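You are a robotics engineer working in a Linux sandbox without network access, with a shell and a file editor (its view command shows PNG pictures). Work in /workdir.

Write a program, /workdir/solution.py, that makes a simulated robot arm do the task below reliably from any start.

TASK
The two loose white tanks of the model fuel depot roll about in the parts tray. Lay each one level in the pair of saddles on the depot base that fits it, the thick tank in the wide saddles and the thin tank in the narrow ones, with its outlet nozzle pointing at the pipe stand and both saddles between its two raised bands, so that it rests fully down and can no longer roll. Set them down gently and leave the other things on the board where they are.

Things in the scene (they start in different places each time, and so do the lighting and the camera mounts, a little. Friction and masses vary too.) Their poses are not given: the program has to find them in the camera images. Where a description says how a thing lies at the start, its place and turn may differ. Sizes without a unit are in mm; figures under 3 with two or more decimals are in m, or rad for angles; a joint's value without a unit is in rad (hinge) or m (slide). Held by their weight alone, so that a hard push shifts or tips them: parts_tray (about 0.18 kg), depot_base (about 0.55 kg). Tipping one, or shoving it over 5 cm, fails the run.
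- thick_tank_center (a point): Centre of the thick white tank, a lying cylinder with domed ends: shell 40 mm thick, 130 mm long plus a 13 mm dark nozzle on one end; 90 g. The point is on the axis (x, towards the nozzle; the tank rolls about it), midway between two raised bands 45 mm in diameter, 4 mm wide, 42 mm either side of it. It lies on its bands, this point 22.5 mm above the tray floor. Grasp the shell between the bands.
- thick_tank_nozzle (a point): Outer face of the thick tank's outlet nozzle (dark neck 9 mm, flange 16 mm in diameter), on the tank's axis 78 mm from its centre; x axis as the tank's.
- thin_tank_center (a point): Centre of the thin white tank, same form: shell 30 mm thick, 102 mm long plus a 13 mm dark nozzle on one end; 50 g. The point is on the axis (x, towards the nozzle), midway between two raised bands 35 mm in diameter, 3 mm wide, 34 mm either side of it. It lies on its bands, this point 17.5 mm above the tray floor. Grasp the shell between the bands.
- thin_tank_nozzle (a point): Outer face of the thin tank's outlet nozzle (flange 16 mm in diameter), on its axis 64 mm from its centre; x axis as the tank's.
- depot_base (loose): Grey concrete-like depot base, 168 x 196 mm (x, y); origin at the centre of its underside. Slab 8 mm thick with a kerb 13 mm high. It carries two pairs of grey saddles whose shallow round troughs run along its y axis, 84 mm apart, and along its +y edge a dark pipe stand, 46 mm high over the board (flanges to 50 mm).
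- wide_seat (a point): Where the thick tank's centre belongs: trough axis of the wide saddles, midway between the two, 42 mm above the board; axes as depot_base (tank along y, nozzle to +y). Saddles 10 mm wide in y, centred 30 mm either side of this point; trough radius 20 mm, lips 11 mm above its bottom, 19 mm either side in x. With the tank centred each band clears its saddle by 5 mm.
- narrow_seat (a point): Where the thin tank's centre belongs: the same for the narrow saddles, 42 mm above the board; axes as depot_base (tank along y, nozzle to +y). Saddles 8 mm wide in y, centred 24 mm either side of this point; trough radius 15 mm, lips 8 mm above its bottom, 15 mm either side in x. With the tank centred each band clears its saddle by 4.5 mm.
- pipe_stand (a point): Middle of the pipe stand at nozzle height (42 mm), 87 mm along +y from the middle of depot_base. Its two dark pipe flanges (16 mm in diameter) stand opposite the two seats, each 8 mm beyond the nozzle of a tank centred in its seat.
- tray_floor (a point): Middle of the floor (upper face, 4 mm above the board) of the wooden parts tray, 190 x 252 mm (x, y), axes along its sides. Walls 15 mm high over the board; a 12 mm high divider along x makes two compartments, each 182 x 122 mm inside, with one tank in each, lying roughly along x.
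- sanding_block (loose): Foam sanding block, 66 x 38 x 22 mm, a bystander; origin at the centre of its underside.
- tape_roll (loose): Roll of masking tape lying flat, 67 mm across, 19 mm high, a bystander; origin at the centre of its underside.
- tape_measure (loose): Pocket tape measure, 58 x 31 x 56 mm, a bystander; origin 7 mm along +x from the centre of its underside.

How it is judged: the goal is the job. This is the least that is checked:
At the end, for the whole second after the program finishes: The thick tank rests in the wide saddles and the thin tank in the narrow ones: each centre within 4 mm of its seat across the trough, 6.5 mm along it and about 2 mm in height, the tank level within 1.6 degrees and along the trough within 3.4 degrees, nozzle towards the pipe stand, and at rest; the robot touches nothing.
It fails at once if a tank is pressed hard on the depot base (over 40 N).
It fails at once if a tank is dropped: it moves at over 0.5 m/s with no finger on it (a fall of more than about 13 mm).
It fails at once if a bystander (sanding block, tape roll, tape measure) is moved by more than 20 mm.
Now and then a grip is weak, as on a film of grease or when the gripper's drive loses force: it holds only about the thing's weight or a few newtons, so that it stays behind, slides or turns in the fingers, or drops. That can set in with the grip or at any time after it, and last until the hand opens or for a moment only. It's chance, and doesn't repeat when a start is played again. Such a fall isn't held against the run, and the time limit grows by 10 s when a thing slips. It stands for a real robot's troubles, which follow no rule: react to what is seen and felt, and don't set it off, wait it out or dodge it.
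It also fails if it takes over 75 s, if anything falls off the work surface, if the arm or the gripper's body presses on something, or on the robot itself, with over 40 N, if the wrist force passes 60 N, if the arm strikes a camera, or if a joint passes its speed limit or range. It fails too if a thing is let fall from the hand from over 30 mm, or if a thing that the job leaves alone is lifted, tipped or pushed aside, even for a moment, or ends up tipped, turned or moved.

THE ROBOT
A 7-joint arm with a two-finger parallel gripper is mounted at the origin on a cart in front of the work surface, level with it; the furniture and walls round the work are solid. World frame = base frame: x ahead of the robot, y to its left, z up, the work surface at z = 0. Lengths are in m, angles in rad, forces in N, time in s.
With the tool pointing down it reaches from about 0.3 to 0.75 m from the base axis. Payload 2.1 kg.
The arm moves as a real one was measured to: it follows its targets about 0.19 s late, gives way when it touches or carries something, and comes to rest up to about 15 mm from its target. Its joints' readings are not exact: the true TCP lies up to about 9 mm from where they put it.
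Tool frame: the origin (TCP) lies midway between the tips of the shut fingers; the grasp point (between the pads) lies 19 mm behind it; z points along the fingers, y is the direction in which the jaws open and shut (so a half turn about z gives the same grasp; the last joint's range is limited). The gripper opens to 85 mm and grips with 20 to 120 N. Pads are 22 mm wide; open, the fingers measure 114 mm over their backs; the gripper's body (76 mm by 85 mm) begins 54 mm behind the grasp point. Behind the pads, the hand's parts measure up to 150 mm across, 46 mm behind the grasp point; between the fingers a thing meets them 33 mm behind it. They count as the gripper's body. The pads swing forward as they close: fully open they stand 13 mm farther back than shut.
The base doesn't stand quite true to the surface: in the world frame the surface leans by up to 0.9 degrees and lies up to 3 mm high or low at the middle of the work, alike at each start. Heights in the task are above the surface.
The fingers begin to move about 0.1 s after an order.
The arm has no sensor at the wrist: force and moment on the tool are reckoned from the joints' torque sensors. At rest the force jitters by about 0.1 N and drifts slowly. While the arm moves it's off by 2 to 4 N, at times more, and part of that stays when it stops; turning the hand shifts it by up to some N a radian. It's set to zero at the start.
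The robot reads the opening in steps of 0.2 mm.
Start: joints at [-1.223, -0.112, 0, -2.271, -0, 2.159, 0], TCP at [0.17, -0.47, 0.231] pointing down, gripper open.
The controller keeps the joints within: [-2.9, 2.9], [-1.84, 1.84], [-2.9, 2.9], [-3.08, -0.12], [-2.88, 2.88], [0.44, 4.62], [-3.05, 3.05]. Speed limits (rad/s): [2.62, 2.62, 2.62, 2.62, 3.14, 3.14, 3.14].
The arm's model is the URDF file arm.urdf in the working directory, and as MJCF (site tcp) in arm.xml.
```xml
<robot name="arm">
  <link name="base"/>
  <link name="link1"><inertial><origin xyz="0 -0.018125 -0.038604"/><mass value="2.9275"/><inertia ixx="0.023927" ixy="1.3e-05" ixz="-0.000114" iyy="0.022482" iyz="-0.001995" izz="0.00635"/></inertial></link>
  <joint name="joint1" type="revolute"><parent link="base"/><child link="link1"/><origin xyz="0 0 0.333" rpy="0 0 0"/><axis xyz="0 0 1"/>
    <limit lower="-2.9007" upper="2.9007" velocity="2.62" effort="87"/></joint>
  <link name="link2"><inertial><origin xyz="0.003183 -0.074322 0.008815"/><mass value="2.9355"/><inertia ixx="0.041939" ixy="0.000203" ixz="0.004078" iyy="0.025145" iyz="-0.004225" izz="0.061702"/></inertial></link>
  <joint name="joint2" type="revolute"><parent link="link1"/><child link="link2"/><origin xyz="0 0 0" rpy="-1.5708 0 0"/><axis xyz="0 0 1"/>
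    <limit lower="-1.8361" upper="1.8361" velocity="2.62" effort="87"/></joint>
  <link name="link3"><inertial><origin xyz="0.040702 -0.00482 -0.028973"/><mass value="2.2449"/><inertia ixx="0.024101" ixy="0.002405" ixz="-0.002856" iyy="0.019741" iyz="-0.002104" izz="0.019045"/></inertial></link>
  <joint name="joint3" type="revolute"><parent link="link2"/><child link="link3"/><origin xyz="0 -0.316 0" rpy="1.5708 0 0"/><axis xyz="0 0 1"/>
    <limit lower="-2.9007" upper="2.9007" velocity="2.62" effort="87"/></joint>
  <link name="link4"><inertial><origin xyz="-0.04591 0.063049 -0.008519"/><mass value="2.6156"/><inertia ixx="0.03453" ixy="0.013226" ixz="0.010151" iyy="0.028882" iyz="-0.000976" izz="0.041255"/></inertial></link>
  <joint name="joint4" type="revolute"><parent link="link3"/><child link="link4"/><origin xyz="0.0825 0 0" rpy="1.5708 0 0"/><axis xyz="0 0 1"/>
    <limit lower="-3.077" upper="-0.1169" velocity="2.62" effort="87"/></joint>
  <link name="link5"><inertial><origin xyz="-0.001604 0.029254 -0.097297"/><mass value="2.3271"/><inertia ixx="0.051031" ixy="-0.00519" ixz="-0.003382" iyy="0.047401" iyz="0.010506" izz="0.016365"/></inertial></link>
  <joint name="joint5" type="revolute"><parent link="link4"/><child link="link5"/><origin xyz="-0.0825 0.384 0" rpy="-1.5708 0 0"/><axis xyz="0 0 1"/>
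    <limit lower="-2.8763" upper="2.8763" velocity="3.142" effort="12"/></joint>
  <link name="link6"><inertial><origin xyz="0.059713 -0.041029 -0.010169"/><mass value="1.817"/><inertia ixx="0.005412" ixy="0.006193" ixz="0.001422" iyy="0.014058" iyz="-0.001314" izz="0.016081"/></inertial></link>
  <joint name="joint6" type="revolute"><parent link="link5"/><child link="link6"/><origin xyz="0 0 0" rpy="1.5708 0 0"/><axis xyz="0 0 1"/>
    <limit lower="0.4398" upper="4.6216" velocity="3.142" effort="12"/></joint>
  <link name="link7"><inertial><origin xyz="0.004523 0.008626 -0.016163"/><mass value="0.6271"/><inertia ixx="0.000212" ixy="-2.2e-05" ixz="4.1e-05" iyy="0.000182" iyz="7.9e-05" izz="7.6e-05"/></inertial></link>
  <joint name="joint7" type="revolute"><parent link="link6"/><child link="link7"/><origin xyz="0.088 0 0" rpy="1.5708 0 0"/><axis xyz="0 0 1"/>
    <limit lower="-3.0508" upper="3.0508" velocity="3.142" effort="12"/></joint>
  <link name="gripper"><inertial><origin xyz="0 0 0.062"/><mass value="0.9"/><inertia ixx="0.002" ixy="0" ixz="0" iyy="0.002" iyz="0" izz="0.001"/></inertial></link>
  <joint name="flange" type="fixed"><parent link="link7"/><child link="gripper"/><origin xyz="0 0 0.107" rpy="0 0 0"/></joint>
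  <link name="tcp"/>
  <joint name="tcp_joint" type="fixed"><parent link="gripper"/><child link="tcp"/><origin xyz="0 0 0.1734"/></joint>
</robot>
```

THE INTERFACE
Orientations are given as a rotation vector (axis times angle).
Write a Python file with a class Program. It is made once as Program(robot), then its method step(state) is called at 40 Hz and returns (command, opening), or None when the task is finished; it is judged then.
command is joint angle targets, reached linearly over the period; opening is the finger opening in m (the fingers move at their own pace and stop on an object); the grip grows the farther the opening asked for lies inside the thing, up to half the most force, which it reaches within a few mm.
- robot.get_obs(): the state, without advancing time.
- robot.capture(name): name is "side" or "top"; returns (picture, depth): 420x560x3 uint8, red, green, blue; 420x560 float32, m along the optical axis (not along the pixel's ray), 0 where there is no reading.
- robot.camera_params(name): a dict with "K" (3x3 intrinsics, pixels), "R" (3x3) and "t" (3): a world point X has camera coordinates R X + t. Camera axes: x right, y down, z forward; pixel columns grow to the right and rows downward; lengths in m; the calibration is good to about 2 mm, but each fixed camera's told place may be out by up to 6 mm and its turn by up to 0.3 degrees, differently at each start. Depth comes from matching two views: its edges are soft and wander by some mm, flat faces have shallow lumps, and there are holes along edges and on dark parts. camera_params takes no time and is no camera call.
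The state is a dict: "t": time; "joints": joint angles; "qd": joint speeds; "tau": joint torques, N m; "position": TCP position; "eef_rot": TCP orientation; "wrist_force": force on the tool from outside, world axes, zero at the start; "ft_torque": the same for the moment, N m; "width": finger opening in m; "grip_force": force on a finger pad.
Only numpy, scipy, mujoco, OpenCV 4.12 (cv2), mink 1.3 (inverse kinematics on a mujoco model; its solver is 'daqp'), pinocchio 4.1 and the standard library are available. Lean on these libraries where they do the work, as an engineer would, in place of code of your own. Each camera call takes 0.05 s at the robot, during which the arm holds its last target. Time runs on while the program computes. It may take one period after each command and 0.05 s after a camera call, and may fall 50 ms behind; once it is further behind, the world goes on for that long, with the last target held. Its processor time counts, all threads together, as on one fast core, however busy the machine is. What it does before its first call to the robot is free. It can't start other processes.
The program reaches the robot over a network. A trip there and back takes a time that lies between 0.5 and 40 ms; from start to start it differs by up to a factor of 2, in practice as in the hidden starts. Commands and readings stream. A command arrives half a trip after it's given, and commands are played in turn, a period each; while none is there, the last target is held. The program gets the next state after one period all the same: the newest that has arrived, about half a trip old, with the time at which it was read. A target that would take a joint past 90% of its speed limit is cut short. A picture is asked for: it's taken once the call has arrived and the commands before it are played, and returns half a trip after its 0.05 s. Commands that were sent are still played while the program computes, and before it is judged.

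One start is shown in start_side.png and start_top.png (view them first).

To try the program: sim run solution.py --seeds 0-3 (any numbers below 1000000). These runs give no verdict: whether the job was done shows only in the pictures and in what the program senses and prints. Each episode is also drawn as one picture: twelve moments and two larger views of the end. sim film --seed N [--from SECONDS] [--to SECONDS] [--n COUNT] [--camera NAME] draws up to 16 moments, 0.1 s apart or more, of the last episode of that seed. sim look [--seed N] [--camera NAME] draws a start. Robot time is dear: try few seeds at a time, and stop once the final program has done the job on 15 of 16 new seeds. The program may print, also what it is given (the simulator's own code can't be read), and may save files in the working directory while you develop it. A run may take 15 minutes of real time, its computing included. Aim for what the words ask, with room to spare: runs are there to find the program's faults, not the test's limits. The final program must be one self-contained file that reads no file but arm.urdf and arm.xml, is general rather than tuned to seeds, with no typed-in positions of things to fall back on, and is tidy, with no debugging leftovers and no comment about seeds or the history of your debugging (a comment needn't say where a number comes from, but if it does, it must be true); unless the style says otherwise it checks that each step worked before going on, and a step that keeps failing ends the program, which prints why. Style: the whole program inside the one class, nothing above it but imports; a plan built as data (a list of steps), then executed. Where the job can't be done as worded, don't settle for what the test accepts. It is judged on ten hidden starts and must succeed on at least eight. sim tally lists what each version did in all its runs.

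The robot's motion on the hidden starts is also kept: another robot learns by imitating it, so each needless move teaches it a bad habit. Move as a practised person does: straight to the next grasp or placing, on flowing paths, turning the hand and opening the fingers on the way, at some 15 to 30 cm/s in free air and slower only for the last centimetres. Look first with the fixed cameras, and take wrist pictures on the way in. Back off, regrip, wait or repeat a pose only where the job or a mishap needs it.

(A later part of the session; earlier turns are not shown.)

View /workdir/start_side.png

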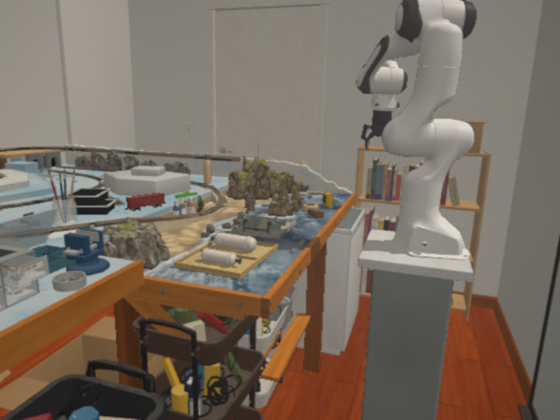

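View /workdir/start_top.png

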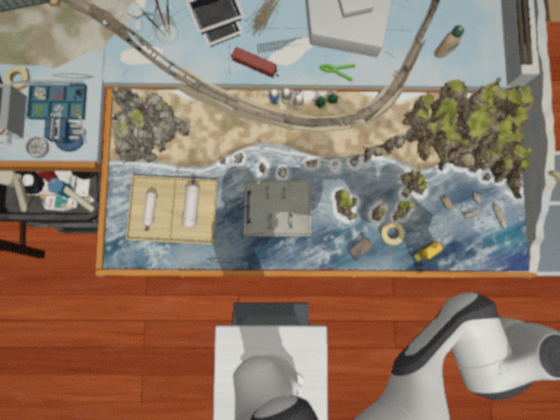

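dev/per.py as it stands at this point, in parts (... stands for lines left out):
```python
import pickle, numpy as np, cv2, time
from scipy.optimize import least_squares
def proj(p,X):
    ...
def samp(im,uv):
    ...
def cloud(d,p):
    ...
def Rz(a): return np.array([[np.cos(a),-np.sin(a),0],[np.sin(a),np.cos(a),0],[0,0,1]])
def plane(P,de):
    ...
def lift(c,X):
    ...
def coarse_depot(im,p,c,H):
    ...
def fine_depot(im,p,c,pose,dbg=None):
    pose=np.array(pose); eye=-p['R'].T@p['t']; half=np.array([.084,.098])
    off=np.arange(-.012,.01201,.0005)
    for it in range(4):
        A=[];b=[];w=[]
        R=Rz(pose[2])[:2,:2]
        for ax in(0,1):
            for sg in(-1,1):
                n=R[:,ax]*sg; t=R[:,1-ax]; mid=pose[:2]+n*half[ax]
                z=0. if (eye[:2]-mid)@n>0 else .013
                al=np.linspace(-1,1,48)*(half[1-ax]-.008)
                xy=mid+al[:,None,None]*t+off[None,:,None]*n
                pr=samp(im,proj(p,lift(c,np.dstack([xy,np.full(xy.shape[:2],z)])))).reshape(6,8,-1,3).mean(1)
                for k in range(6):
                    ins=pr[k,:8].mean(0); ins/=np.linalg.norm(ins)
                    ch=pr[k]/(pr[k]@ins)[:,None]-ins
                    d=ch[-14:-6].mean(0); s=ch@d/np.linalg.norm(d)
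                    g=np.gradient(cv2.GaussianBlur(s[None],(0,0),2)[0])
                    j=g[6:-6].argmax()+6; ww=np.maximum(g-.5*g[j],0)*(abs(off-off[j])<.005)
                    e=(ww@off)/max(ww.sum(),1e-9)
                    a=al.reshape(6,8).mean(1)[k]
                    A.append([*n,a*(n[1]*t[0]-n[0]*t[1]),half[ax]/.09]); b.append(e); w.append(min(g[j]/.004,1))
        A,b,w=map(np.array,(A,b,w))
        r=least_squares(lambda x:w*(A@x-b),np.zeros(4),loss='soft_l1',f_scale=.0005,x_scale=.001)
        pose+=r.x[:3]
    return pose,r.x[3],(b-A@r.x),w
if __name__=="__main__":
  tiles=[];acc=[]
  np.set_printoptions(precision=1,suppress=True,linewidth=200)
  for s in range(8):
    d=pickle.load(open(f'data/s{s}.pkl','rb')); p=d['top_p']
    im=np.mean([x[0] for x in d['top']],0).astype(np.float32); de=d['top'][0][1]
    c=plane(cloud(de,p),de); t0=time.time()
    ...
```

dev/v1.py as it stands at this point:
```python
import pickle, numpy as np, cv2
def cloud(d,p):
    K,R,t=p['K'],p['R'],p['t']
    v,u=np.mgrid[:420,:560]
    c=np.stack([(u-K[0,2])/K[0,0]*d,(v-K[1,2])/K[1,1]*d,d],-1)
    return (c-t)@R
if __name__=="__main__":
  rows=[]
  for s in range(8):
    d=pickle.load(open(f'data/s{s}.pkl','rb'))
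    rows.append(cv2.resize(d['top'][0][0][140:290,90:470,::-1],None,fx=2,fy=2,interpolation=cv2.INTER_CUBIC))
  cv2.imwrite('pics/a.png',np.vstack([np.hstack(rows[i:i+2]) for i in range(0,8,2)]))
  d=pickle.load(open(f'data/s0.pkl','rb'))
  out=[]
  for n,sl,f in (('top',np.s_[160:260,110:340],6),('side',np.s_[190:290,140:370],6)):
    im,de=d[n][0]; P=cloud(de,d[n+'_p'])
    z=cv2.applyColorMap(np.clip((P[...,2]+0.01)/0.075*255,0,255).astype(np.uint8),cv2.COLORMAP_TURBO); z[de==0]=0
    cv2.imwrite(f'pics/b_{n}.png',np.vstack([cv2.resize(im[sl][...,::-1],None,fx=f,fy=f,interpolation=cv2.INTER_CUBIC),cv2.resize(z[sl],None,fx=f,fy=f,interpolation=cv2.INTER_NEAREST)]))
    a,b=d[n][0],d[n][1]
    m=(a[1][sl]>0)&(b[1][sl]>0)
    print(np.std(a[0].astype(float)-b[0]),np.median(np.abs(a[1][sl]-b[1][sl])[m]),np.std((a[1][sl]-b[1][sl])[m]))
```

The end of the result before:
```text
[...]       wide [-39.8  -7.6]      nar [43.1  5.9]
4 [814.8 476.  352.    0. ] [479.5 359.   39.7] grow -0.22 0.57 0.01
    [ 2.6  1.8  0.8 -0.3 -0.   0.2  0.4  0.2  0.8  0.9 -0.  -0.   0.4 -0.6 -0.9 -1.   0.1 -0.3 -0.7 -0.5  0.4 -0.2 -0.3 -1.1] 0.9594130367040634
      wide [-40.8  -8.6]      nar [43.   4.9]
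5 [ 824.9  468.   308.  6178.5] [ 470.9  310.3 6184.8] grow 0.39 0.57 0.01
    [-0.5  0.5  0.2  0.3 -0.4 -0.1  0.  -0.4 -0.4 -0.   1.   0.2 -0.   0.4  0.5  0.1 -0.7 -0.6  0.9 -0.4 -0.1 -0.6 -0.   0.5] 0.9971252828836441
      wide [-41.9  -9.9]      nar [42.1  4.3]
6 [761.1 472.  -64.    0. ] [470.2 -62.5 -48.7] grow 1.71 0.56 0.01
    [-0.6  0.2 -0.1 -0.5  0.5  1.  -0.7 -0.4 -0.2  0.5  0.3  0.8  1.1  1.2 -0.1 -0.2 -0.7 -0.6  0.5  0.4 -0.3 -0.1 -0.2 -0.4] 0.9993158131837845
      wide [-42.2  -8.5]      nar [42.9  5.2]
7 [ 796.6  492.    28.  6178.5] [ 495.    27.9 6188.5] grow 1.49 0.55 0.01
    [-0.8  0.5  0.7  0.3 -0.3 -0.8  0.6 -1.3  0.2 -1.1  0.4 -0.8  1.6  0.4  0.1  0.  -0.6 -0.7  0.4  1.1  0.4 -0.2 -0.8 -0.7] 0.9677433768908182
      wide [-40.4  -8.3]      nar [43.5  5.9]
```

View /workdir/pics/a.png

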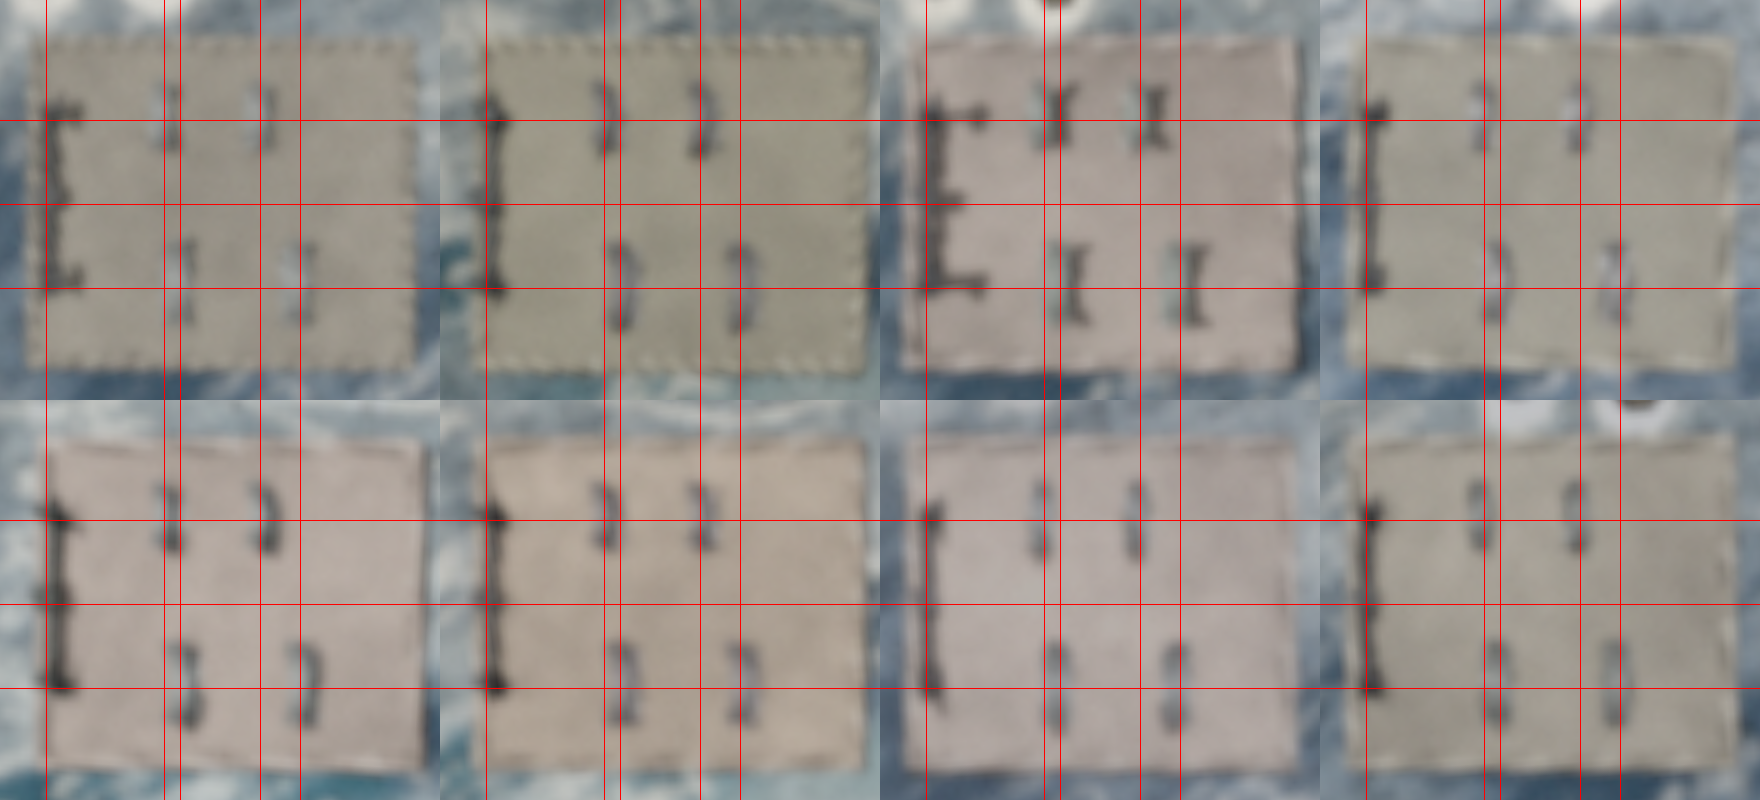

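```bash
cd /workdir; python - <<'E'
s=open('dev/per.py').read().split('if __name__')[0]
s+='''
import mujoco, mink
from scipy.spatial.transform import Rotation as Ro
def tanks(im,p,c,H):
    s=.002
    Y,X=np.meshgrid(np.arange(-.7,.7,s),np.arange(.3,.7,s))
    uv=proj(p,lift(c,np.stack([X,Y,X*0+.028],-1))); O=samp(im,uv); h=samp(H,uv)
    m=(O.min(2)>.8*O.max(2))&(O.mean(2)>110)&(h>.015)&(h<.07)
    n,lab=cv2.connectedComponents(cv2.morphologyEx(m.astype(np.uint8),cv2.MORPH_OPEN,np.ones((7,7))))
    out=[]
    for i in range(1,n):
        q=np.c_[X[lab==i],Y[lab==i]]; w,v=np.linalg.eigh(np.cov(q.T)); L=np.sqrt(12*w)
        if L[1]>.08 and L[0]<.05 and h[lab==i].mean()>.022:
            a=v[:,1]; ce=q.mean(0); hl=.072 if L[1]>.11 else .058
            g=samp(im,proj(p,lift(c,np.array([[[*(ce+k*a*hl),.025] for k in(1,-1)]]))))[0].mean(1)
            out.append((L[1],ce,a if g[0]<g[1] else -a))
    return sorted(out,key=lambda x:-x[0])
class Program:
    def __init__(s,r):
        s.r=r; s.m=mujoco.MjModel.from_xml_path('arm.xml'); s.cf=mink.Configuration(s.m)
        s.task=mink.FrameTask('tcp','site',1,.3); s.post=mink.PostureTask(s.m,[0,0,1e-2,0,0,0,0]); s.post.set_target(np.zeros(7))
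        s.D={'log':[],'pics':[]}; s.g=s.run()
    def step(s,st):
        s.st=st; c=next(s.g,None)
        if c is None: pickle.dump(s.D,open('data/e%d.pkl'%s.id,'wb')); print(s.id)
        else: s.D['log'].append(dict(st,cmd=c[0].copy(),op=c[1],qd_=s.cf.q.copy(),pd=s.p.copy()))
        return c
    def pic(s,tag):
        s.D['pics'].append((tag,s.r.capture('top'),s.r.capture('side'),s.r.get_obs()))
    def tick(s,ki=0):
        s.task.set_target(mink.SE3.from_rotation_and_translation(mink.SO3.from_matrix(s.R.as_matrix()),s.p))
        for i in range(2): s.cf.integrate_inplace(mink.solve_ik(s.cf,[s.task,s.post],1,'daqp',1e-6),1)
        s.I+=ki*.025*(s.cf.q-s.st['joints'])
        return s.cf.q+s.I,s.op
    def go(s,p,R,T):
        p0,R0=s.p,s.R; rv=(R*R0.inv()).as_rotvec(); n=int(T*40)
        for i in range(1,n+1):
            u=i/n; u=u**3*(10-15*u+6*u*u); s.p=p0+(p-p0)*u; s.R=Ro.from_rotvec(rv*u)*R0
            yield s.tick()
    def wait(s,T,ki=0):
        for i in range(int(T*40)): yield s.tick(ki)
    def ori(s,a,lean):
        a=np.array([*a,0]); z=np.array([0,0,-1])*np.cos(lean)-a*np.sin(lean); y=np.cross([0,0,-1],a)*s.sg
        return Ro.from_matrix(np.c_[np.cross(y,z),y,z])
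    def run(s):
        s.pic('init'); p=s.r.camera_params('top'); s.D['top_p']=p; s.D['side_p']=s.r.camera_params('side')
        im,de=s.D['pics'][0][1]; im=im.astype(np.float32); P=cloud(de,p); c=plane(P,de)
        H=(P[...,2]-P[...,:2]@c[:2]-c[2]).astype(np.float32)
        dp=fine_depot(im,p,c,coarse_depot(im,p,c,H)[1:])[0]; T=tanks(im,p,c,H); print(dp,T); s.id=int(dp[0]*1e6)
        s.D.update(c=c,dp=dp,T=T)
        s.cf.update(s.st['joints']); s.p=s.st['position']; s.R=Ro.from_rotvec(s.st['eef_rot']); s.I=np.zeros(7); s.op=.07
        up=np.array([0,0,1.]); ln=np.radians(15)
        for (L,ce,a),z,seat,dia in zip(T,(.0265,.0215),((-.042,-.008,0),(.042,.006,0)),(.04,.03)):
            s.sg=np.sign(a[0]); R=s.ori(a,ln); g=np.array([*ce,z])+R.apply([0,0,.006]); s.op=dia+.03
            yield from s.go(g+up*.12,R,2.5); yield from s.wait(.5); yield from s.wait(1,3)
            yield from s.go(g+up*.04,R,1); yield from s.wait(.4); yield from s.wait(1,3); s.pic('above')
            yield from s.go(g,R,1); yield from s.wait(.4); yield from s.wait(1,3); s.pic('at')
            s.op=dia-.01; yield from s.wait(1); s.pic('grip')
            yield from s.go(g+up*.09,R,1); yield from s.wait(.4); s.pic('lift')
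            b=Rz(dp[2])[:2,1]; R=s.ori(b,ln); c0=Rz(dp[2])@seat+[*dp[:2],.042]; g=c0+R.apply([0,0,.006])
            yield from s.go(g+up*.07,R,2); yield from s.wait(.4); yield from s.wait(1,3); s.pic('high')
            for l in(0,25):
                R2=s.ori(b,np.radians(l)); yield from s.go(c0+R2.apply([0,0,.006])+up*.06,R2,1); yield from s.wait(.5); s.pic('lean%d'%l)
            yield from s.go(g+up*.025,R,1); yield from s.wait(.4); yield from s.wait(1,3); s.pic('hover')
            f0=s.st['wrist_force'][2]
            for i in range(120):
                s.p=s.p-up*.0004; yield s.tick()
                if s.st['wrist_force'][2]-f0>7: break
            yield from s.wait(.5); s.pic('down'); s.op=dia+.018; yield from s.wait(.6)
            yield from s.go(s.p+up*.12,R,1)
        yield from s.go(np.array([.3,-.3,.25]),s.R,2); yield from s.wait(.5); s.pic('end')
'''
open('dev/exp.py','w').write(s)
E
sim run dev/exp.py --seeds 0-1; ls data pics
```

```text
seed 0: stopped at 53.83 s: the program stopped with an error, or used up its computing time (53.83 s, 0.75 s of it while the program computed)
  peaks (forces smoothed over 0.04 s; joint_speed as a share of its limit): {'wrist_N': 7.15, 'joint_speed': 0.7}
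  printed:
    Traceback (most recent call last):
      File "/workdir/dev/exp.py", line 99, in step
        if c is None: pickle.dump(s.D,open('data/e%d.pkl'%s.id,'wb')); print(s.id)
                      ~~~~~~~~~~~^^^^^^^^^^^^^^^^^^^^^^^^^^^^^^^^^^^^
    OSError: [Errno 27] File too large
    [ 0.47537144 -0.03555075  6.07489585] [(np.float64(0.1238654429345966), array([0.50855766, 0.35286098]), array([0.99737691, 0.07238306])), (np.float64(0.09818089290453601), array([0.48515836, 0.22644575]), array([-0.99756341, -0.06976564]))]
seed 1: ran (29.79 s, 0.84 s of it while the program computed)
  peaks (forces smoothed over 0.04 s; joint_speed as a share of its limit): {'wrist_N': 5.53, 'joint_speed': 0.66}
  printed:
    [0.43936188 0.35389087 0.20380578] [(np.float64(0.1164470292071684), array([0.48722487, 0.01296995]), array([ 0.99511669, -0.09870547]))]
    439361
seed 0 drawn, picture: /workdir/pics/film_10_0.png
seed 1 drawn, picture: /workdir/pics/film_10_1.png
2 run
data:
e439361.pkl
e475371.pkl
s0.pkl
s1.pkl
s2.pkl
s3.pkl
s4.pkl
s5.pkl
s6.pkl
s7.pkl

pics:
a.png
b.png
b_side.png
b_top.png
film_10_0.png
film_10_1.png
```

View /workdir/pics/film_10_0.png

```bash
cd /workdir; ls -l data; cat > dev/v3.py <<'E'
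import pickle,sys,numpy as np,cv2
from per import proj
D=pickle.load(open(sys.argv[1],'rb'))
t=[]
for tag,top,side,st in D['pics'][1:]:
    row=[]
    for im,p in((top[0],D['top_p']),(side[0],D['side_p'])):
        u,v=proj(p,st['position']).astype(int)
        a=cv2.resize(im[v-45:v+35,u-45:u+45,::-1],None,fx=4,fy=4,interpolation=cv2.INTER_CUBIC); cv2.putText(a,tag,(5,20),0,.7,(0,0,255),2)
        w=(proj(p,st['position'])-[u-45,v-45]+.5)*4; cv2.circle(a,tuple(w.astype(int).tolist()),2,(0,255,0),-1); row.append(a)
    t.append(np.vstack(row))
t=t[:10]
while len(t)%5:t.append(t[0]*0)
cv2.imwrite('pics/a.png',np.vstack([np.hstack(t[i:i+5]) for i in range(0,len(t),5)]))
np.set_printoptions(precision=1,suppress=True,linewidth=200)
for l in D['log'][:720:6]:
    print('%.2f'%l['t'],l['pd']*1000,(l['position']-l['pd'])*1000,(l['cmd']-l['joints'])*1000,l['wrist_force'],round(l['width']*1000,1),round(l['grip_force']))
E
python dev/v3.py data/e439361.pkl
```

View /workdir/pics/a.png

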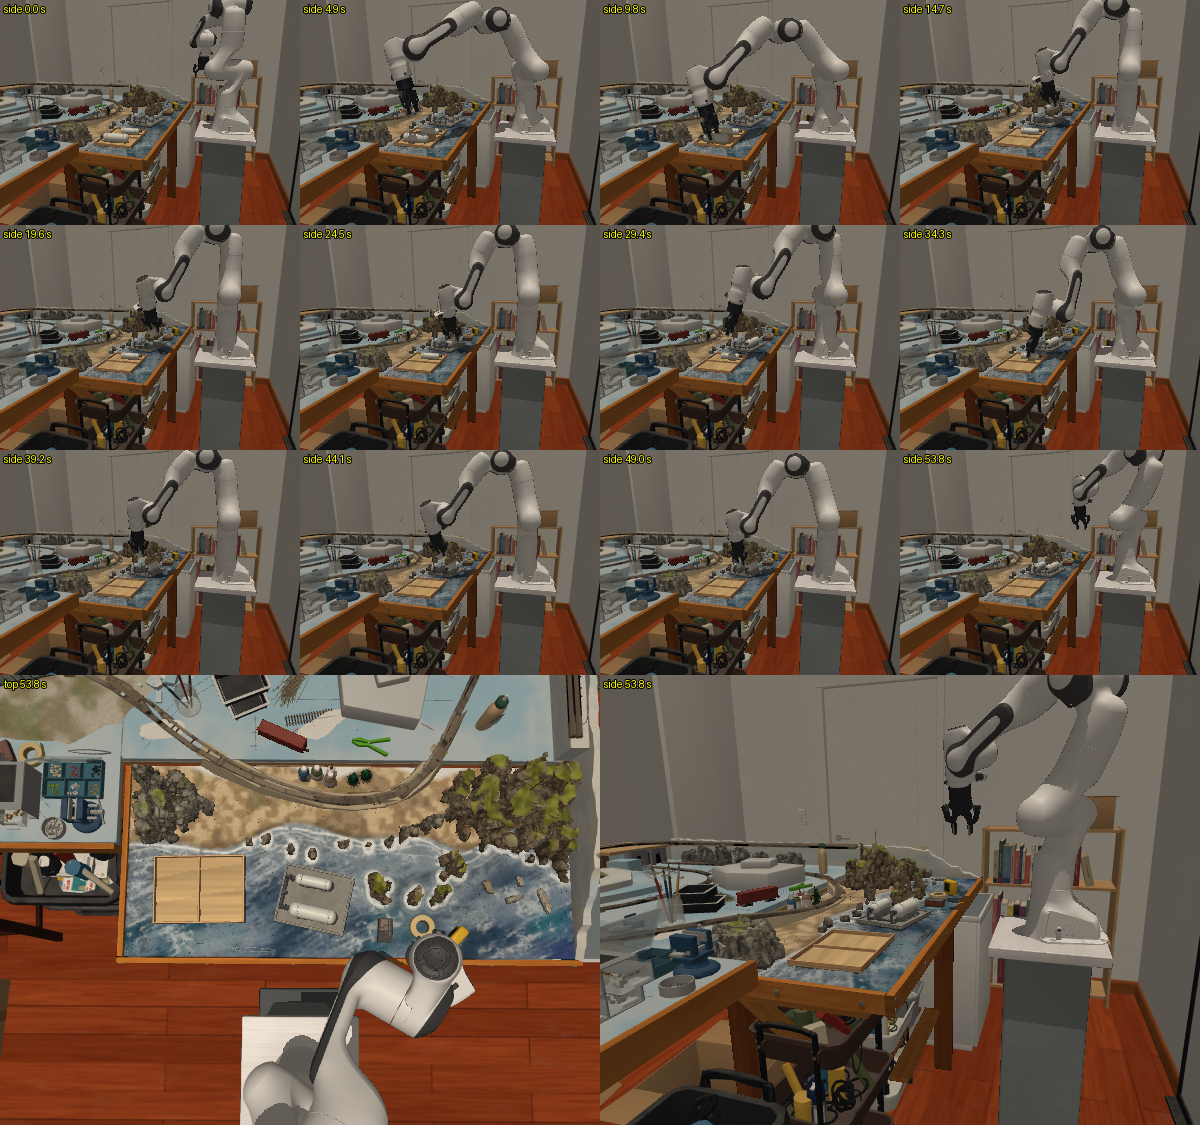

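```text
total 178932
-rw-r--r-- 1 agent agent 37045001 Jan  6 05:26 e439361.pkl
-rw-r--r-- 1 agent agent 67108864 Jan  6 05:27 e475371.pkl
-rw-r--r-- 1 agent agent  9880357 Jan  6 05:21 s0.pkl
-rw-r--r-- 1 agent agent  9880357 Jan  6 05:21 s1.pkl
-rw-r--r-- 1 agent agent  9880357 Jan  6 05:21 s2.pkl
-rw-r--r-- 1 agent agent  9880357 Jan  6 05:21 s3.pkl
-rw-r--r-- 1 agent agent  9880357 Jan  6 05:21 s4.pkl
-rw-r--r-- 1 agent agent  9880357 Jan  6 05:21 s5.pkl
-rw-r--r-- 1 agent agent  9880357 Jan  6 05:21 s6.pkl
-rw-r--r-- 1 agent agent  9880357 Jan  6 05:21 s7.pkl
0.00 [ 170.4 -469.9  229.5] [-0. -0.  0.] [ 0. -0. -0. -0. -0.  0.  0.] [0. 0. 0.] 85.4 0
1.00 [ 171.3 -468.4  229.2] [-1.  -1.5  0.1] [ 3.  -2.7 -0.  -3.2 -0.5  0.2 -0.1] [-0.  -0.1  0.3] 79.9 0
1.15 [ 176.  -461.2  227.9] [-5.6 -8.4  0.5] [ 17.6 -15.3  -0.  -18.2  -3.1   0.9  -0.4] [-0.1 -0.2  0.2] 70.1 0
1.30 [ 186.3 -445.5  225. ] [-12.8 -22.    2.2] [ 43.9 -38.5  -0.  -47.5  -8.5   2.   -0.1] [-0.8 -0.4  1.2] 70.1 0
1.45 [ 203.  -419.9  220.3] [-19.5 -38.7   2.3] [ 76.3 -71.2  -0.1 -82.9 -16.6   2.2   2.8] [-0.6 -0.9  0.7] 70.1 0
1.60 [ 226.  -384.6  213.8] [-25.  -54.5   2.1] [ 113.8  -97.6   -1.  -109.2  -26.     0.1   11.8] [ 0.2 -0.4 -0.2] 70.1 0
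1.75 [ 254.6 -340.9  205.8] [-29.3 -67.3   3.7] [ 154.3 -103.5   -3.4 -116.1  -31.7   -5.2   29.5] [-0.2 -0.7 -0.2] 70.1 0
1.90 [ 287.2 -291.   196.6] [-32.6 -75.7   6. ] [192.4 -84.5  -6.5 -99.7 -30.7 -11.1  49.7] [ 0.8 -0.7  0.1] 70.1 0
2.05 [ 322.1 -237.4  186.7] [-34.9 -78.7   8. ] [218.7 -43.1  -9.8 -62.1 -24.  -14.1  57.1] [ 1.2  0.7 -0.4] 70.1 0
2.20 [ 357.4 -183.4  176.8] [-36.3 -76.7   9.4] [225.   11.3 -12.7 -10.1 -14.  -17.3  51.2] [ 1.8  0.6 -2. ] 70.1 0
2.35 [ 391.  -131.9  167.4] [-38.5 -71.   11.8] [209.7  73.1 -13.8  49.9  -0.2 -22.7  33.5] [ 2.7  2.1 -0.5] 70.1 0
2.50 [421.1 -85.9 158.9] [-41.8 -62.5  11.9] [178.3 122.9 -14.1 109.5  13.9 -36.3  10.8] [ 1.1  3.1 -1.2] 70.1 0
2.65 [446.  -47.6 151.9] [-40.4 -53.6  11. ] [140.6 141.3 -14.1 141.4  24.3 -50.2  -7.7] [ 1.9  3.3 -0.5] 70.1 0
2.80 [464.9 -18.7 146.6] [-34.  -42.2   9. ] [103.1 130.5 -14.1 141.7  24.9 -56.2 -18.4] [ 1.7  4.4 -1.3] 70.1 0
2.95 [477.3   0.3 143.1] [-25.1 -29.1   5.5] [ 68.5 100.8 -14.1 118.9  23.5 -54.3 -27.2] [ 1.   3.8 -0.7] 70.1 0
3.10 [483.7  10.1 141.3] [-15.8 -16.3   1.3] [ 39.1  63.7 -14.1  84.   22.4 -46.4 -32.4] [ 1.5  4.4 -0.7] 70.1 0
3.25 [485.6  13.  140.7] [-7.6 -6.4 -2.3] [ 18.4  30.  -14.1  48.8  21.8 -36.4 -33.8] [ 2.7  4.4 -1.2] 70.1 0
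3.40 [485.7  13.1 140.7] [-2.6 -2.  -4.2] [  9.4   9.4 -14.1  25.9  21.6 -28.6 -31.4] [ 1.5  4.2 -0.5] 70.1 0
3.55 [485.7  13.1 140.7] [-0.9 -2.2 -4.4] [  9.1   3.1 -13.3  17.6  21.6 -24.6 -28.3] [ 1.8  4.5 -0.8] 70.1 0
3.70 [485.7  13.1 140.7] [-0.6 -2.8 -4. ] [  9.1   2.8 -12.1  15.8  21.7 -22.8 -26.6] [ 1.7  4.5 -1. ] 70.1 0
3.85 [485.7  13.1 140.7] [-0.5 -2.8 -3.8] [  9.8   2.9 -13.   16.5  23.2 -24.  -28.2] [ 1.7  4.7 -1.2] 70.1 0
4.00 [485.7  13.1 140.7] [-0.7 -2.7 -3.7] [ 13.9   4.2 -18.3  23.   31.8 -32.8 -38.6] [ 1.5  4.8 -1.4] 70.1 0
4.15 [485.7  13.1 140.7] [-0.9 -1.9 -2.6] [ 17.5   5.4 -21.6  25.5  32.4 -34.1 -39.5] [ 1.7  4.7 -1.7] 70.1 0
4.30 [485.7  13.1 140.7] [-0.6 -1.2 -0.7] [ 18.3   6.7 -20.9  23.7  28.4 -30.2 -34.4] [ 1.6  4.6 -1.7] 70.1 0
4.45 [485.7  13.1 140.7] [-0.1 -0.5  0.7] [ 17.    7.7 -18.5  20.6  24.1 -25.4 -28.9] [ 1.2  4.4 -2.2] 70.1 0
4.60 [485.7  13.1 140.7] [0.2 0.1 1.1] [ 14.9   7.6 -16.4  18.1  21.5 -22.3 -25.4] [ 1.3  4.3 -2.1] 70.1 0
4.75 [485.7  13.1 140.7] [0.2 0.5 0.6] [ 13.1   6.4 -15.3  16.6  20.4 -20.9 -23.9] [ 1.3  4.4 -1.9] 70.1 0
4.90 [485.7  13.1 140.4] [-0.   0.6  0.3] [ 12.5   5.5 -14.9  15.9  19.9 -19.6 -23.3] [ 1.3  4.3 -1.5] 70.1 0
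5.05 [485.7  13.1 134.4] [-0.2  0.5  6. ] [ 12.6  14.2 -14.8  11.3  20.1  -5.6 -23.8] [ 1.4  4.3 -1.4] 70.1 0
5.20 [485.7  13.1 118.7] [-0.9  0.4 19.9] [ 12.8  36.1 -14.6   0.6  20.9  30.7 -25. ] [ 1.7  4.6 -0.4] 70.1 0
5.35 [485.7  13.1  97. ] [-2.   0.3 33.8] [ 13.2  57.8 -14.6 -11.1  22.   73.1 -26.7] [1.6 4.5 0.3] 70.1 0
5.50 [485.7  13.1  76.5] [-0.2  0.1 36.8] [ 13.5  61.  -14.6 -16.5  23.2  83.9 -28.1] [1.7 3.8 0.2] 70.1 0
5.65 [485.7  13.1  63.9] [ 0.  -0.2 26.1] [ 13.7  41.2 -14.6 -13.5  23.5  65.  -28. ] [ 1.3  4.  -0.9] 70.1 0
5.80 [485.7  13.1  60.7] [-0.4 -0.4  9.9] [ 13.7   8.7 -14.7 -11.7  23.4  35.8 -27.4] [ 2.   3.3 -0.7] 70.1 0
5.95 [485.7  13.1  60.7] [-0.7 -0.6  0.5] [ 13.7 -10.8 -14.6 -11.7  23.3  19.1 -27. ] [ 1.2  4.  -0.9] 70.1 0
6.10 [485.7  13.1  60.7] [-0.4 -0.6 -0.5] [ 13.7 -13.  -14.7 -11.7  23.3  16.1 -27.1] [ 1.1  3.9 -0.4] 70.1 0
6.25 [485.7  13.1  60.7] [-0.2 -0.6 -0.5] [ 13.7 -14.4 -14.5 -13.9  23.4  18.4 -27.1] [ 0.9  3.9 -0.3] 70.1 0
6.40 [485.7  13.1  60.7] [ 0.2 -0.6 -0.5] [ 13.5 -23.  -13.9 -27.3  23.9  33.9 -27.6] [ 0.6  3.9 -0.2] 70.1 0
6.55 [485.7  13.1  60.7] [ 2.6 -0.4 -0.4] [ 13.2 -31.6 -13.2 -40.5  24.1  40.  -27.8] [ 1.2  4.1 -0.5] 70.1 0
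6.70 [485.7  13.1  60.7] [ 4.4 -0.3 -1.3] [ 12.7 -40.3 -12.6 -50.   23.9  38.  -27.7] [ 1.2  4.  -0.2] 70.1 0
6.85 [485.7  13.1  60.7] [ 3.9 -0.2 -2.9] [ 12.1 -47.4 -11.9 -52.6  23.7  31.4 -27.4] [ 1.7  4.4 -0.4] 70.1 0
7.00 [485.7  13.1  60.7] [ 2.2 -0.3 -3.1] [ 11.5 -48.9 -11.2 -49.4  23.6  25.4 -27.2] [ 2.5  4.4 -0.3] 70.1 0
7.15 [485.7  13.1  60.7] [ 0.5 -0.3 -1.7] [ 11.  -44.6 -10.6 -43.4  23.5  22.3 -27. ] [ 2.4  4.1 -0.6] 70.1 0
7.40 [485.7  13.1  60.6] [-0.7 -0.3  1.1] [ 10.7 -34.5 -10.2 -36.1  23.4  21.9 -27. ] [ 2.2  3.8 -0.7] 70.1 0
7.55 [485.7  13.1  57.5] [-1.  -0.3  4.5] [ 10.8 -26.8 -10.2 -35.2  23.6  28.5 -27.2] [ 1.9  3.8 -0.7] 70.1 0
7.70 [485.7  13.1  49.7] [-1.5 -0.3 11.6] [ 10.8 -10.8 -10.2 -33.5  24.   42.1 -27.7] [ 2.2  3.8 -0.4] 70.1 0
7.85 [485.7  13.1  38.8] [-2.6 -0.3 20. ] [ 11.   11.7 -10.3 -25.7  24.4  53.5 -28.3] [2.2 3.9 0.3] 70.1 0
8.00 [485.7  13.1  28.6] [-4.  -0.4 24.1] [ 11.1  26.2 -10.2 -16.   24.7  55.3 -28.7] [2.6 3.3 0.9] 70.1 0
8.15 [485.7  13.1  22.3] [-4.9 -0.5 20.4] [ 11.1  21.2 -10.2 -11.2  24.6  45.1 -28.6] [2.5 3.9 0.9] 70.1 0
8.30 [485.7  13.1  20.7] [-5.5 -0.6 12.5] [ 11.1   4.4 -10.2 -10.7  24.4  29.7 -28. ] [2.1 3.7 0.4] 70.1 0
8.45 [485.7  13.1  20.7] [-6.1 -0.7  7.4] [ 11.1  -6.5 -10.3 -10.6  24.2  20.4 -27.8] [ 2.1  3.8 -0.1] 70.1 0
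8.60 [485.7  13.1  20.7] [-6.  -0.7  6.7] [ 11.1  -8.  -10.2 -10.7  24.2  18.5 -27.8] [1.9 3.8 0.4] 70.1 0
8.75 [485.7  13.1  20.7] [-5.9 -0.7  6.7] [ 11.1  -5.5 -10.2  -8.3  24.3  17.6 -27.8] [1.9 3.7 0.4] 70.1 0
8.90 [485.7  13.1  20.7] [-5.9 -0.7  6.7] [ 10.8   9.1  -9.5   5.7  24.5  14.7 -28.1] [1.8 3.8 0.5] 70.1 0
9.05 [485.7  13.1  20.7] [-6.  -0.7  6.2] [ 10.4  22.2  -8.8  19.5  24.5  11.2 -28. ] [1.9 3.7 0.5] 70.1 0
9.20 [485.7  13.1  20.7] [-5.5 -0.5  4.1] [  9.7  27.7  -8.2  27.9  24.3   7.8 -27.8] [1.9 3.5 0.7] 70.1 0
9.35 [485.7  13.1  20.7] [-3.2 -0.4  1.4] [  9.   23.5  -7.5  26.7  24.2   4.5 -27.5] [1.5 4.  0.5] 70.1 0
9.50 [485.7  13.1  20.7] [-0.5 -0.3 -1. ] [  8.5  14.3  -6.9  19.8  24.    1.3 -27.2] [1.8 3.6 0.1] 70.1 0
9.65 [485.7  13.1  20.7] [ 1.6 -0.2 -2.4] [  7.9   5.1  -6.2  12.2  23.8  -1.9 -26.9] [1.8 3.9 0.3] 70.1 0
9.91 [485.7  13.1  20.7] [ 2.9 -0.2 -2.4] [  7.6   1.3  -5.9   7.9  23.8  -3.6 -26.8] [1.3 3.9 0.3] 70.1 0
10.06 [485.7  13.1  20.7] [ 3.1 -0.2 -2.3] [  7.6   1.3  -5.9   7.6  23.5  -3.6 -26.8] [1.4 2.7 0.9] 56.9 1
10.21 [485.7  13.1  20.7] [ 3.6 -0.1 -1.9] [  7.5   1.6  -5.9   6.8  23.4  -3.4 -26.6] [2.4 3.6 0.1] 37.9 60
10.36 [485.7  13.1  20.7] [ 3.9 -0.1 -1.9] [  7.4   1.1  -5.9   5.9  23.4  -3.3 -26.6] [1.5 3.7 0.6] 37.9 61
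10.51 [485.7  13.1  20.7] [ 3.9 -0.1 -1.9] [  7.4   1.1  -5.9   5.9  23.5  -3.3 -26.6] [1.5 3.7 0.7] 37.9 61
10.66 [485.7  13.1  20.7] [ 3.9 -0.1 -1.9] [  7.4   1.1  -5.9   5.9  23.4  -3.3 -26.6] [1.5 3.7 0.7] 37.9 61
10.81 [485.7  13.1  20.7] [ 3.9 -0.1 -1.9] [  7.5   1.1  -5.9   5.9  23.4  -3.3 -26.6] [1.4 3.6 0.6] 37.9 61
11.06 [485.7  13.1  22.1] [ 4.  -0.1 -3.3] [  7.4  -2.   -5.9   5.7  23.3  -6.3 -26.5] [1.5 3.6 0.6] 37.9 61
11.21 [485.7  13.1  32.6] [  4.   -0.1 -13.7] [  7.2 -24.6  -5.9   4.6  22.5 -27.9 -25.5] [1.1 3.6 0.2] 37.9 61
11.36 [485.7  13.1  53.2] [  5.2  -0.1 -33.5] [  6.9 -67.7  -5.9   2.5  20.9 -70.4 -23.6] [ 1.7  3.6 -2.1] 37.9 61
11.51 [485.7  13.1  78.2] [  7.1   0.2 -49.2] [   6.5 -103.1   -5.9   -1.5   19.3  -98.9  -21.3] [ 2.6  3.2 -3.2] 37.9 61
11.66 [485.7  13.1  98.9] [  9.7   0.8 -47.8] [   6.2 -101.9   -5.8   -4.1   18.1  -94.6  -19.6] [ 2.3  3.1 -3.1] 37.9 61
11.81 [485.7  13.1 109.3] [ 11.5   1.4 -31.5] [  6.  -69.8  -5.9  -6.5  17.6 -63.9 -18.8] [ 1.9  3.3 -2.9] 37.9 61
11.96 [485.7  13.1 110.7] [ 11.3   1.7 -13.5] [  6.  -33.2  -5.9  -7.4  17.5 -30.9 -18.7] [ 2.4  3.  -1.8] 37.9 61
12.11 [485.7  13.1 110.7] [10.9  1.9 -6.4] [  5.9 -18.5  -5.9  -7.3  17.5 -17.9 -18.7] [ 2.4  2.7 -2. ] 37.9 61
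12.26 [485.7  13.1 110.7] [10.4  1.9 -6.3] [  6.  -18.2  -5.9  -7.3  17.5 -15.9 -18.7] [ 2.5  2.9 -2.7] 37.9 61
12.51 [485.6  13.3 110.7] [10.2  1.7 -6.3] [  6.4 -18.3  -5.9  -7.4  17.3 -15.3 -19.2] [ 2.6  2.8 -2.4] 37.9 61
12.66 [484.7  17.  110.7] [11.2 -2.  -6.3] [ 15.5 -20.2  -5.9 -10.3  13.6 -14.6 -29.1] [ 2.4  2.8 -2.4] 37.9 61
12.81 [481.5  28.9 110.5] [ 14.1 -12.1  -6.1] [ 41.5 -26.   -5.8 -19.    1.8 -11.8 -54.9] [ 2.2  2.3 -2.4] 37.9 61
12.96 [475.7  50.9 110.2] [ 19.  -24.9  -6.1] [ 78.4 -35.3  -5.9 -32.6 -20.2  -6.6 -86.1] [ 2.9  2.2 -1.9] 37.9 61
13.11 [467.2  82.9 109.7] [ 23.7 -35.8  -7.1] [ 115.9  -45.6   -5.8  -44.8  -49.2    1.  -117.6] [ 2.5  2.6 -2. ] 37.9 61
13.26 [456.7 122.7 109.2] [ 26.7 -44.5  -8.6] [ 145.4  -52.1   -6.1  -51.   -66.5   11.7 -149.3] [ 2.8  4.3 -2.1] 37.9 61
13.41 [444.9 167.  108.6] [ 26.8 -49.   -8.8] [ 161.4  -49.    -7.2  -48.   -75.7   25.4 -175.8] [ 1.9  4.2 -1.8] 37.9 61
13.56 [433.  212.  107.9] [ 24.3 -48.5  -7.7] [ 160.5  -38.    -9.3  -37.8  -78.8   38.6 -193. ] [ 1.7  5.7 -2.2] 37.9 61
13.71 [422.  253.7 107.4] [ 20.1 -43.3  -6.7] [ 143.3  -24.5  -10.9  -23.4  -75.9   42.9 -197.4] [ 0.3  7.6 -2.6] 37.9 61
13.86 [412.7 288.6 106.9] [ 13.4 -35.   -5.3] [ 114.4   -9.4  -11.6   -7.1  -67.4   41.7 -186. ] [-1.1  8.1 -3. ] 37.9 61
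14.01 [406.  314.1 106.5] [  5.4 -24.9  -3.8] [  81.     3.9  -11.7    7.8  -55.    35.7 -158. ] [-1.6  7.3 -2. ] 37.9 61
14.16 [402.  329.3 106.3] [ -2.1 -14.3  -2.9] [  49.5   11.8  -11.7   17.6  -41.    26.1 -117.3] [-2.8  7.6 -1.5] 37.9 61
14.31 [400.4 335.3 106.2] [-7.1 -4.  -2.9] [ 24.4  11.4 -11.7  18.5 -28.3  16.9 -73.1] [-3.6  7.1 -2.1] 37.9 61
14.46 [400.2 336.  106.2] [-8.9  3.  -3.3] [ 10.    6.6 -11.7  14.  -19.8  11.1 -38.7] [-4.2  6.9 -2.6] 37.9 61
14.61 [400.2 336.  106.2] [-8.2  4.5 -3.7] [  8.    3.4 -11.5  11.  -16.6   9.3 -22.7] [-3.8  6.7 -2.4] 37.9 61
14.76 [400.2 336.  106.2] [-7.4  4.1 -3.8] [  8.    2.5 -10.1  10.  -15.9   9.2 -16.8] [-3.8  6.9 -2.4] 37.9 61
14.91 [400.2 336.  106.2] [-7.2  4.  -3.7] [  7.8   0.8 -10.3   8.9 -24.7  10.4 -12.4] [-4.   6.9 -2.3] 37.9 61
15.06 [400.2 336.  106.2] [-6.1  3.7 -3.5] [  7.4  -2.6 -11.2   6.7 -36.3  11.9  -6.6] [-4.1  7.  -2.5] 37.9 61
15.21 [400.2 336.  106.2] [-3.2  2.5 -2.8] [  7.1  -5.9 -10.3   4.1 -34.5  11.5  -1. ] [-4.3  6.6 -2.5] 37.9 61
15.36 [400.2 336.  106.2] [-0.4  1.2 -2.2] [  6.7  -9.4  -8.4   1.1 -28.3  10.4   4.6] [-4.1  6.7 -2.7] 37.9 61
15.51 [400.2 336.  106.2] [ 1.1  0.6 -1.8] [  6.3 -12.8  -6.8  -1.8 -23.4   9.4  10.2] [-4.   6.6 -2.7] 37.9 61
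15.66 [400.2 336.  106.2] [ 1.6  0.5 -1.7] [  5.9 -16.1  -5.7  -4.4 -21.    8.8  15.8] [-4.2  6.6 -2.9] 37.9 61
15.81 [400.2 336.  106.2] [ 1.6  0.4 -1.7] [  5.6 -19.6  -4.8  -7.1 -20.5   8.5  21.3] [-4.2  6.7 -2.9] 37.9 61
16.06 [400.2 336.1 106. ] [ 1.6  0.4 -1.6] [  4.  -21.6  -4.7 -10.2 -17.2  12.8  17.2] [-4.4  6.5 -2.9] 37.9 61
16.21 [400.1 336.2 104.9] [ 1.9  0.7 -0.3] [ -6.8 -31.9  -4.6 -29.5   6.9  42.3  -7. ] [-4.6  6.3 -2.8] 37.9 61
16.36 [400.1 336.6 102.5] [5.2 2.7 2.4] [-26.7 -50.4  -2.7 -66.1  60.3  87.8 -60.1] [-4.6  6.4 -2.4] 37.9 61
16.51 [400.  337.   99.7] [8.3 5.6 2.9] [ -38.8  -65.3   -2.3  -93.4  110.2  113.3 -119.1] [-4.5  6.3 -2. ] 37.9 61
16.66 [399.9 337.4  97.3] [9.3 6.  1. ] [ -34.8  -66.2   -1.   -92.8  121.1  103.5 -132.7] [-4.4  6.9 -1. ] 37.9 61
16.81 [399.9 337.5  96.2] [10.1  4.  -0.9] [-20.  -57.1   0.6 -71.7  90.3  69.9 -99.8] [-4.3  6.  -0.9] 37.9 61
16.96 [399.9 337.6  96. ] [10.   1.8 -2.2] [ -6.1 -46.1   1.2 -47.4  44.8  36.8 -51.9] [-4.   6.1 -1. ] 37.9 61
17.11 [399.9 337.6  96. ] [ 9.   1.1 -2.2] [ -2.3 -39.2   1.2 -35.2  26.7  23.7 -33. ] [-4.   6.2 -0.8] 37.9 61
17.26 [399.9 337.6  96. ] [ 8.5  1.1 -1.7] [ -2.3 -36.1   1.2 -31.7  23.8  21.  -30.2] [-4.   6.4 -0.8] 37.9 61
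17.41 [399.9 337.6  96. ] [ 8.4  1.1 -1.5] [ -2.3 -35.3   1.2 -31.   23.4  20.4 -29.6] [-3.9  6.5 -1. ] 37.9 61
17.67 [399.9 337.5  96. ] [ 8.4  1.1 -1.5] [ -0.4 -33.6   1.2 -27.5  13.4  15.1 -19.8] [-3.9  6.5 -1. ] 37.9 61
17.82 [399.9 337.2  96.1] [ 8.3  1.4 -1.6] [ 14.  -20.9   1.2  -2.  -54.3 -23.9  46.8] [-4.   6.6 -1. ] 37.9 61
17.97 [400.  336.7  96.2] [ 8.   1.1 -1.8] [  42.8   10.     1.2   53.2 -148.2 -106.7  149.5] [-3.5  6.4 -1.3] 37.9 61
18.12 [400.2 336.   96.4] [ 3.6 -3.1 -0.5] [  64.6   55.2    1.2  111.8 -165.5 -167.   177.3] [-3.1  5.4 -1.4] 37.9 61
18.27 [400.3 335.4  96.5] [-0.9 -3.7  3.7] [  60.9   83.5    0.3  130.5 -129.3 -168.   139.7] [-3.2  5.4 -1.5] 37.9 61
18.42 [400.4 335.1  96.6] [-3.1 -1.4  5.7] [  36.8   71.7   -0.7  102.8  -79.1 -118.2   82.5] [-4.1  6.3 -1.6] 37.9 61
18.57 [400.4 335.1  96.6] [-2.8  1.2  3.9] [ 11.6  35.2  -0.7  56.3 -39.5 -59.1  37.4] [-4.4  6.3 -2.2] 37.9 61
18.72 [400.4 335.1  96.6] [-0.6  2.6  0.9] [  4.   10.1  -0.8  29.3 -24.8 -35.   21.1] [-3.8  6.3 -2.5] 37.9 61
18.87 [400.4 335.1  96.6] [1.1 2.6 0. ] [  4.1   1.7  -0.6  19.7 -21.8 -28.2  18.7] [-3.6  5.9 -2.5] 37.9 61
19.02 [400.4 335.1  96.6] [1.6 2.8 0.7] [  4.    1.1  -0.6  17.  -21.3 -25.4  18.5] [-3.7  5.6 -2.4] 37.9 61
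19.27 [400.4 335.1  96. ] [1.8 2.9 1.6] [  2.9   0.6  -0.6  13.9 -20.1 -20.4  17.5] [-3.7  5.5 -2.6] 37.9 61
19.42 [400.3 335.2  91.9] [1.8 2.8 5.6] [ -4.8  -2.6  -0.6  -1.1 -10.8   8.    9.7] [-3.6  5.5 -2.6] 37.9 61
```

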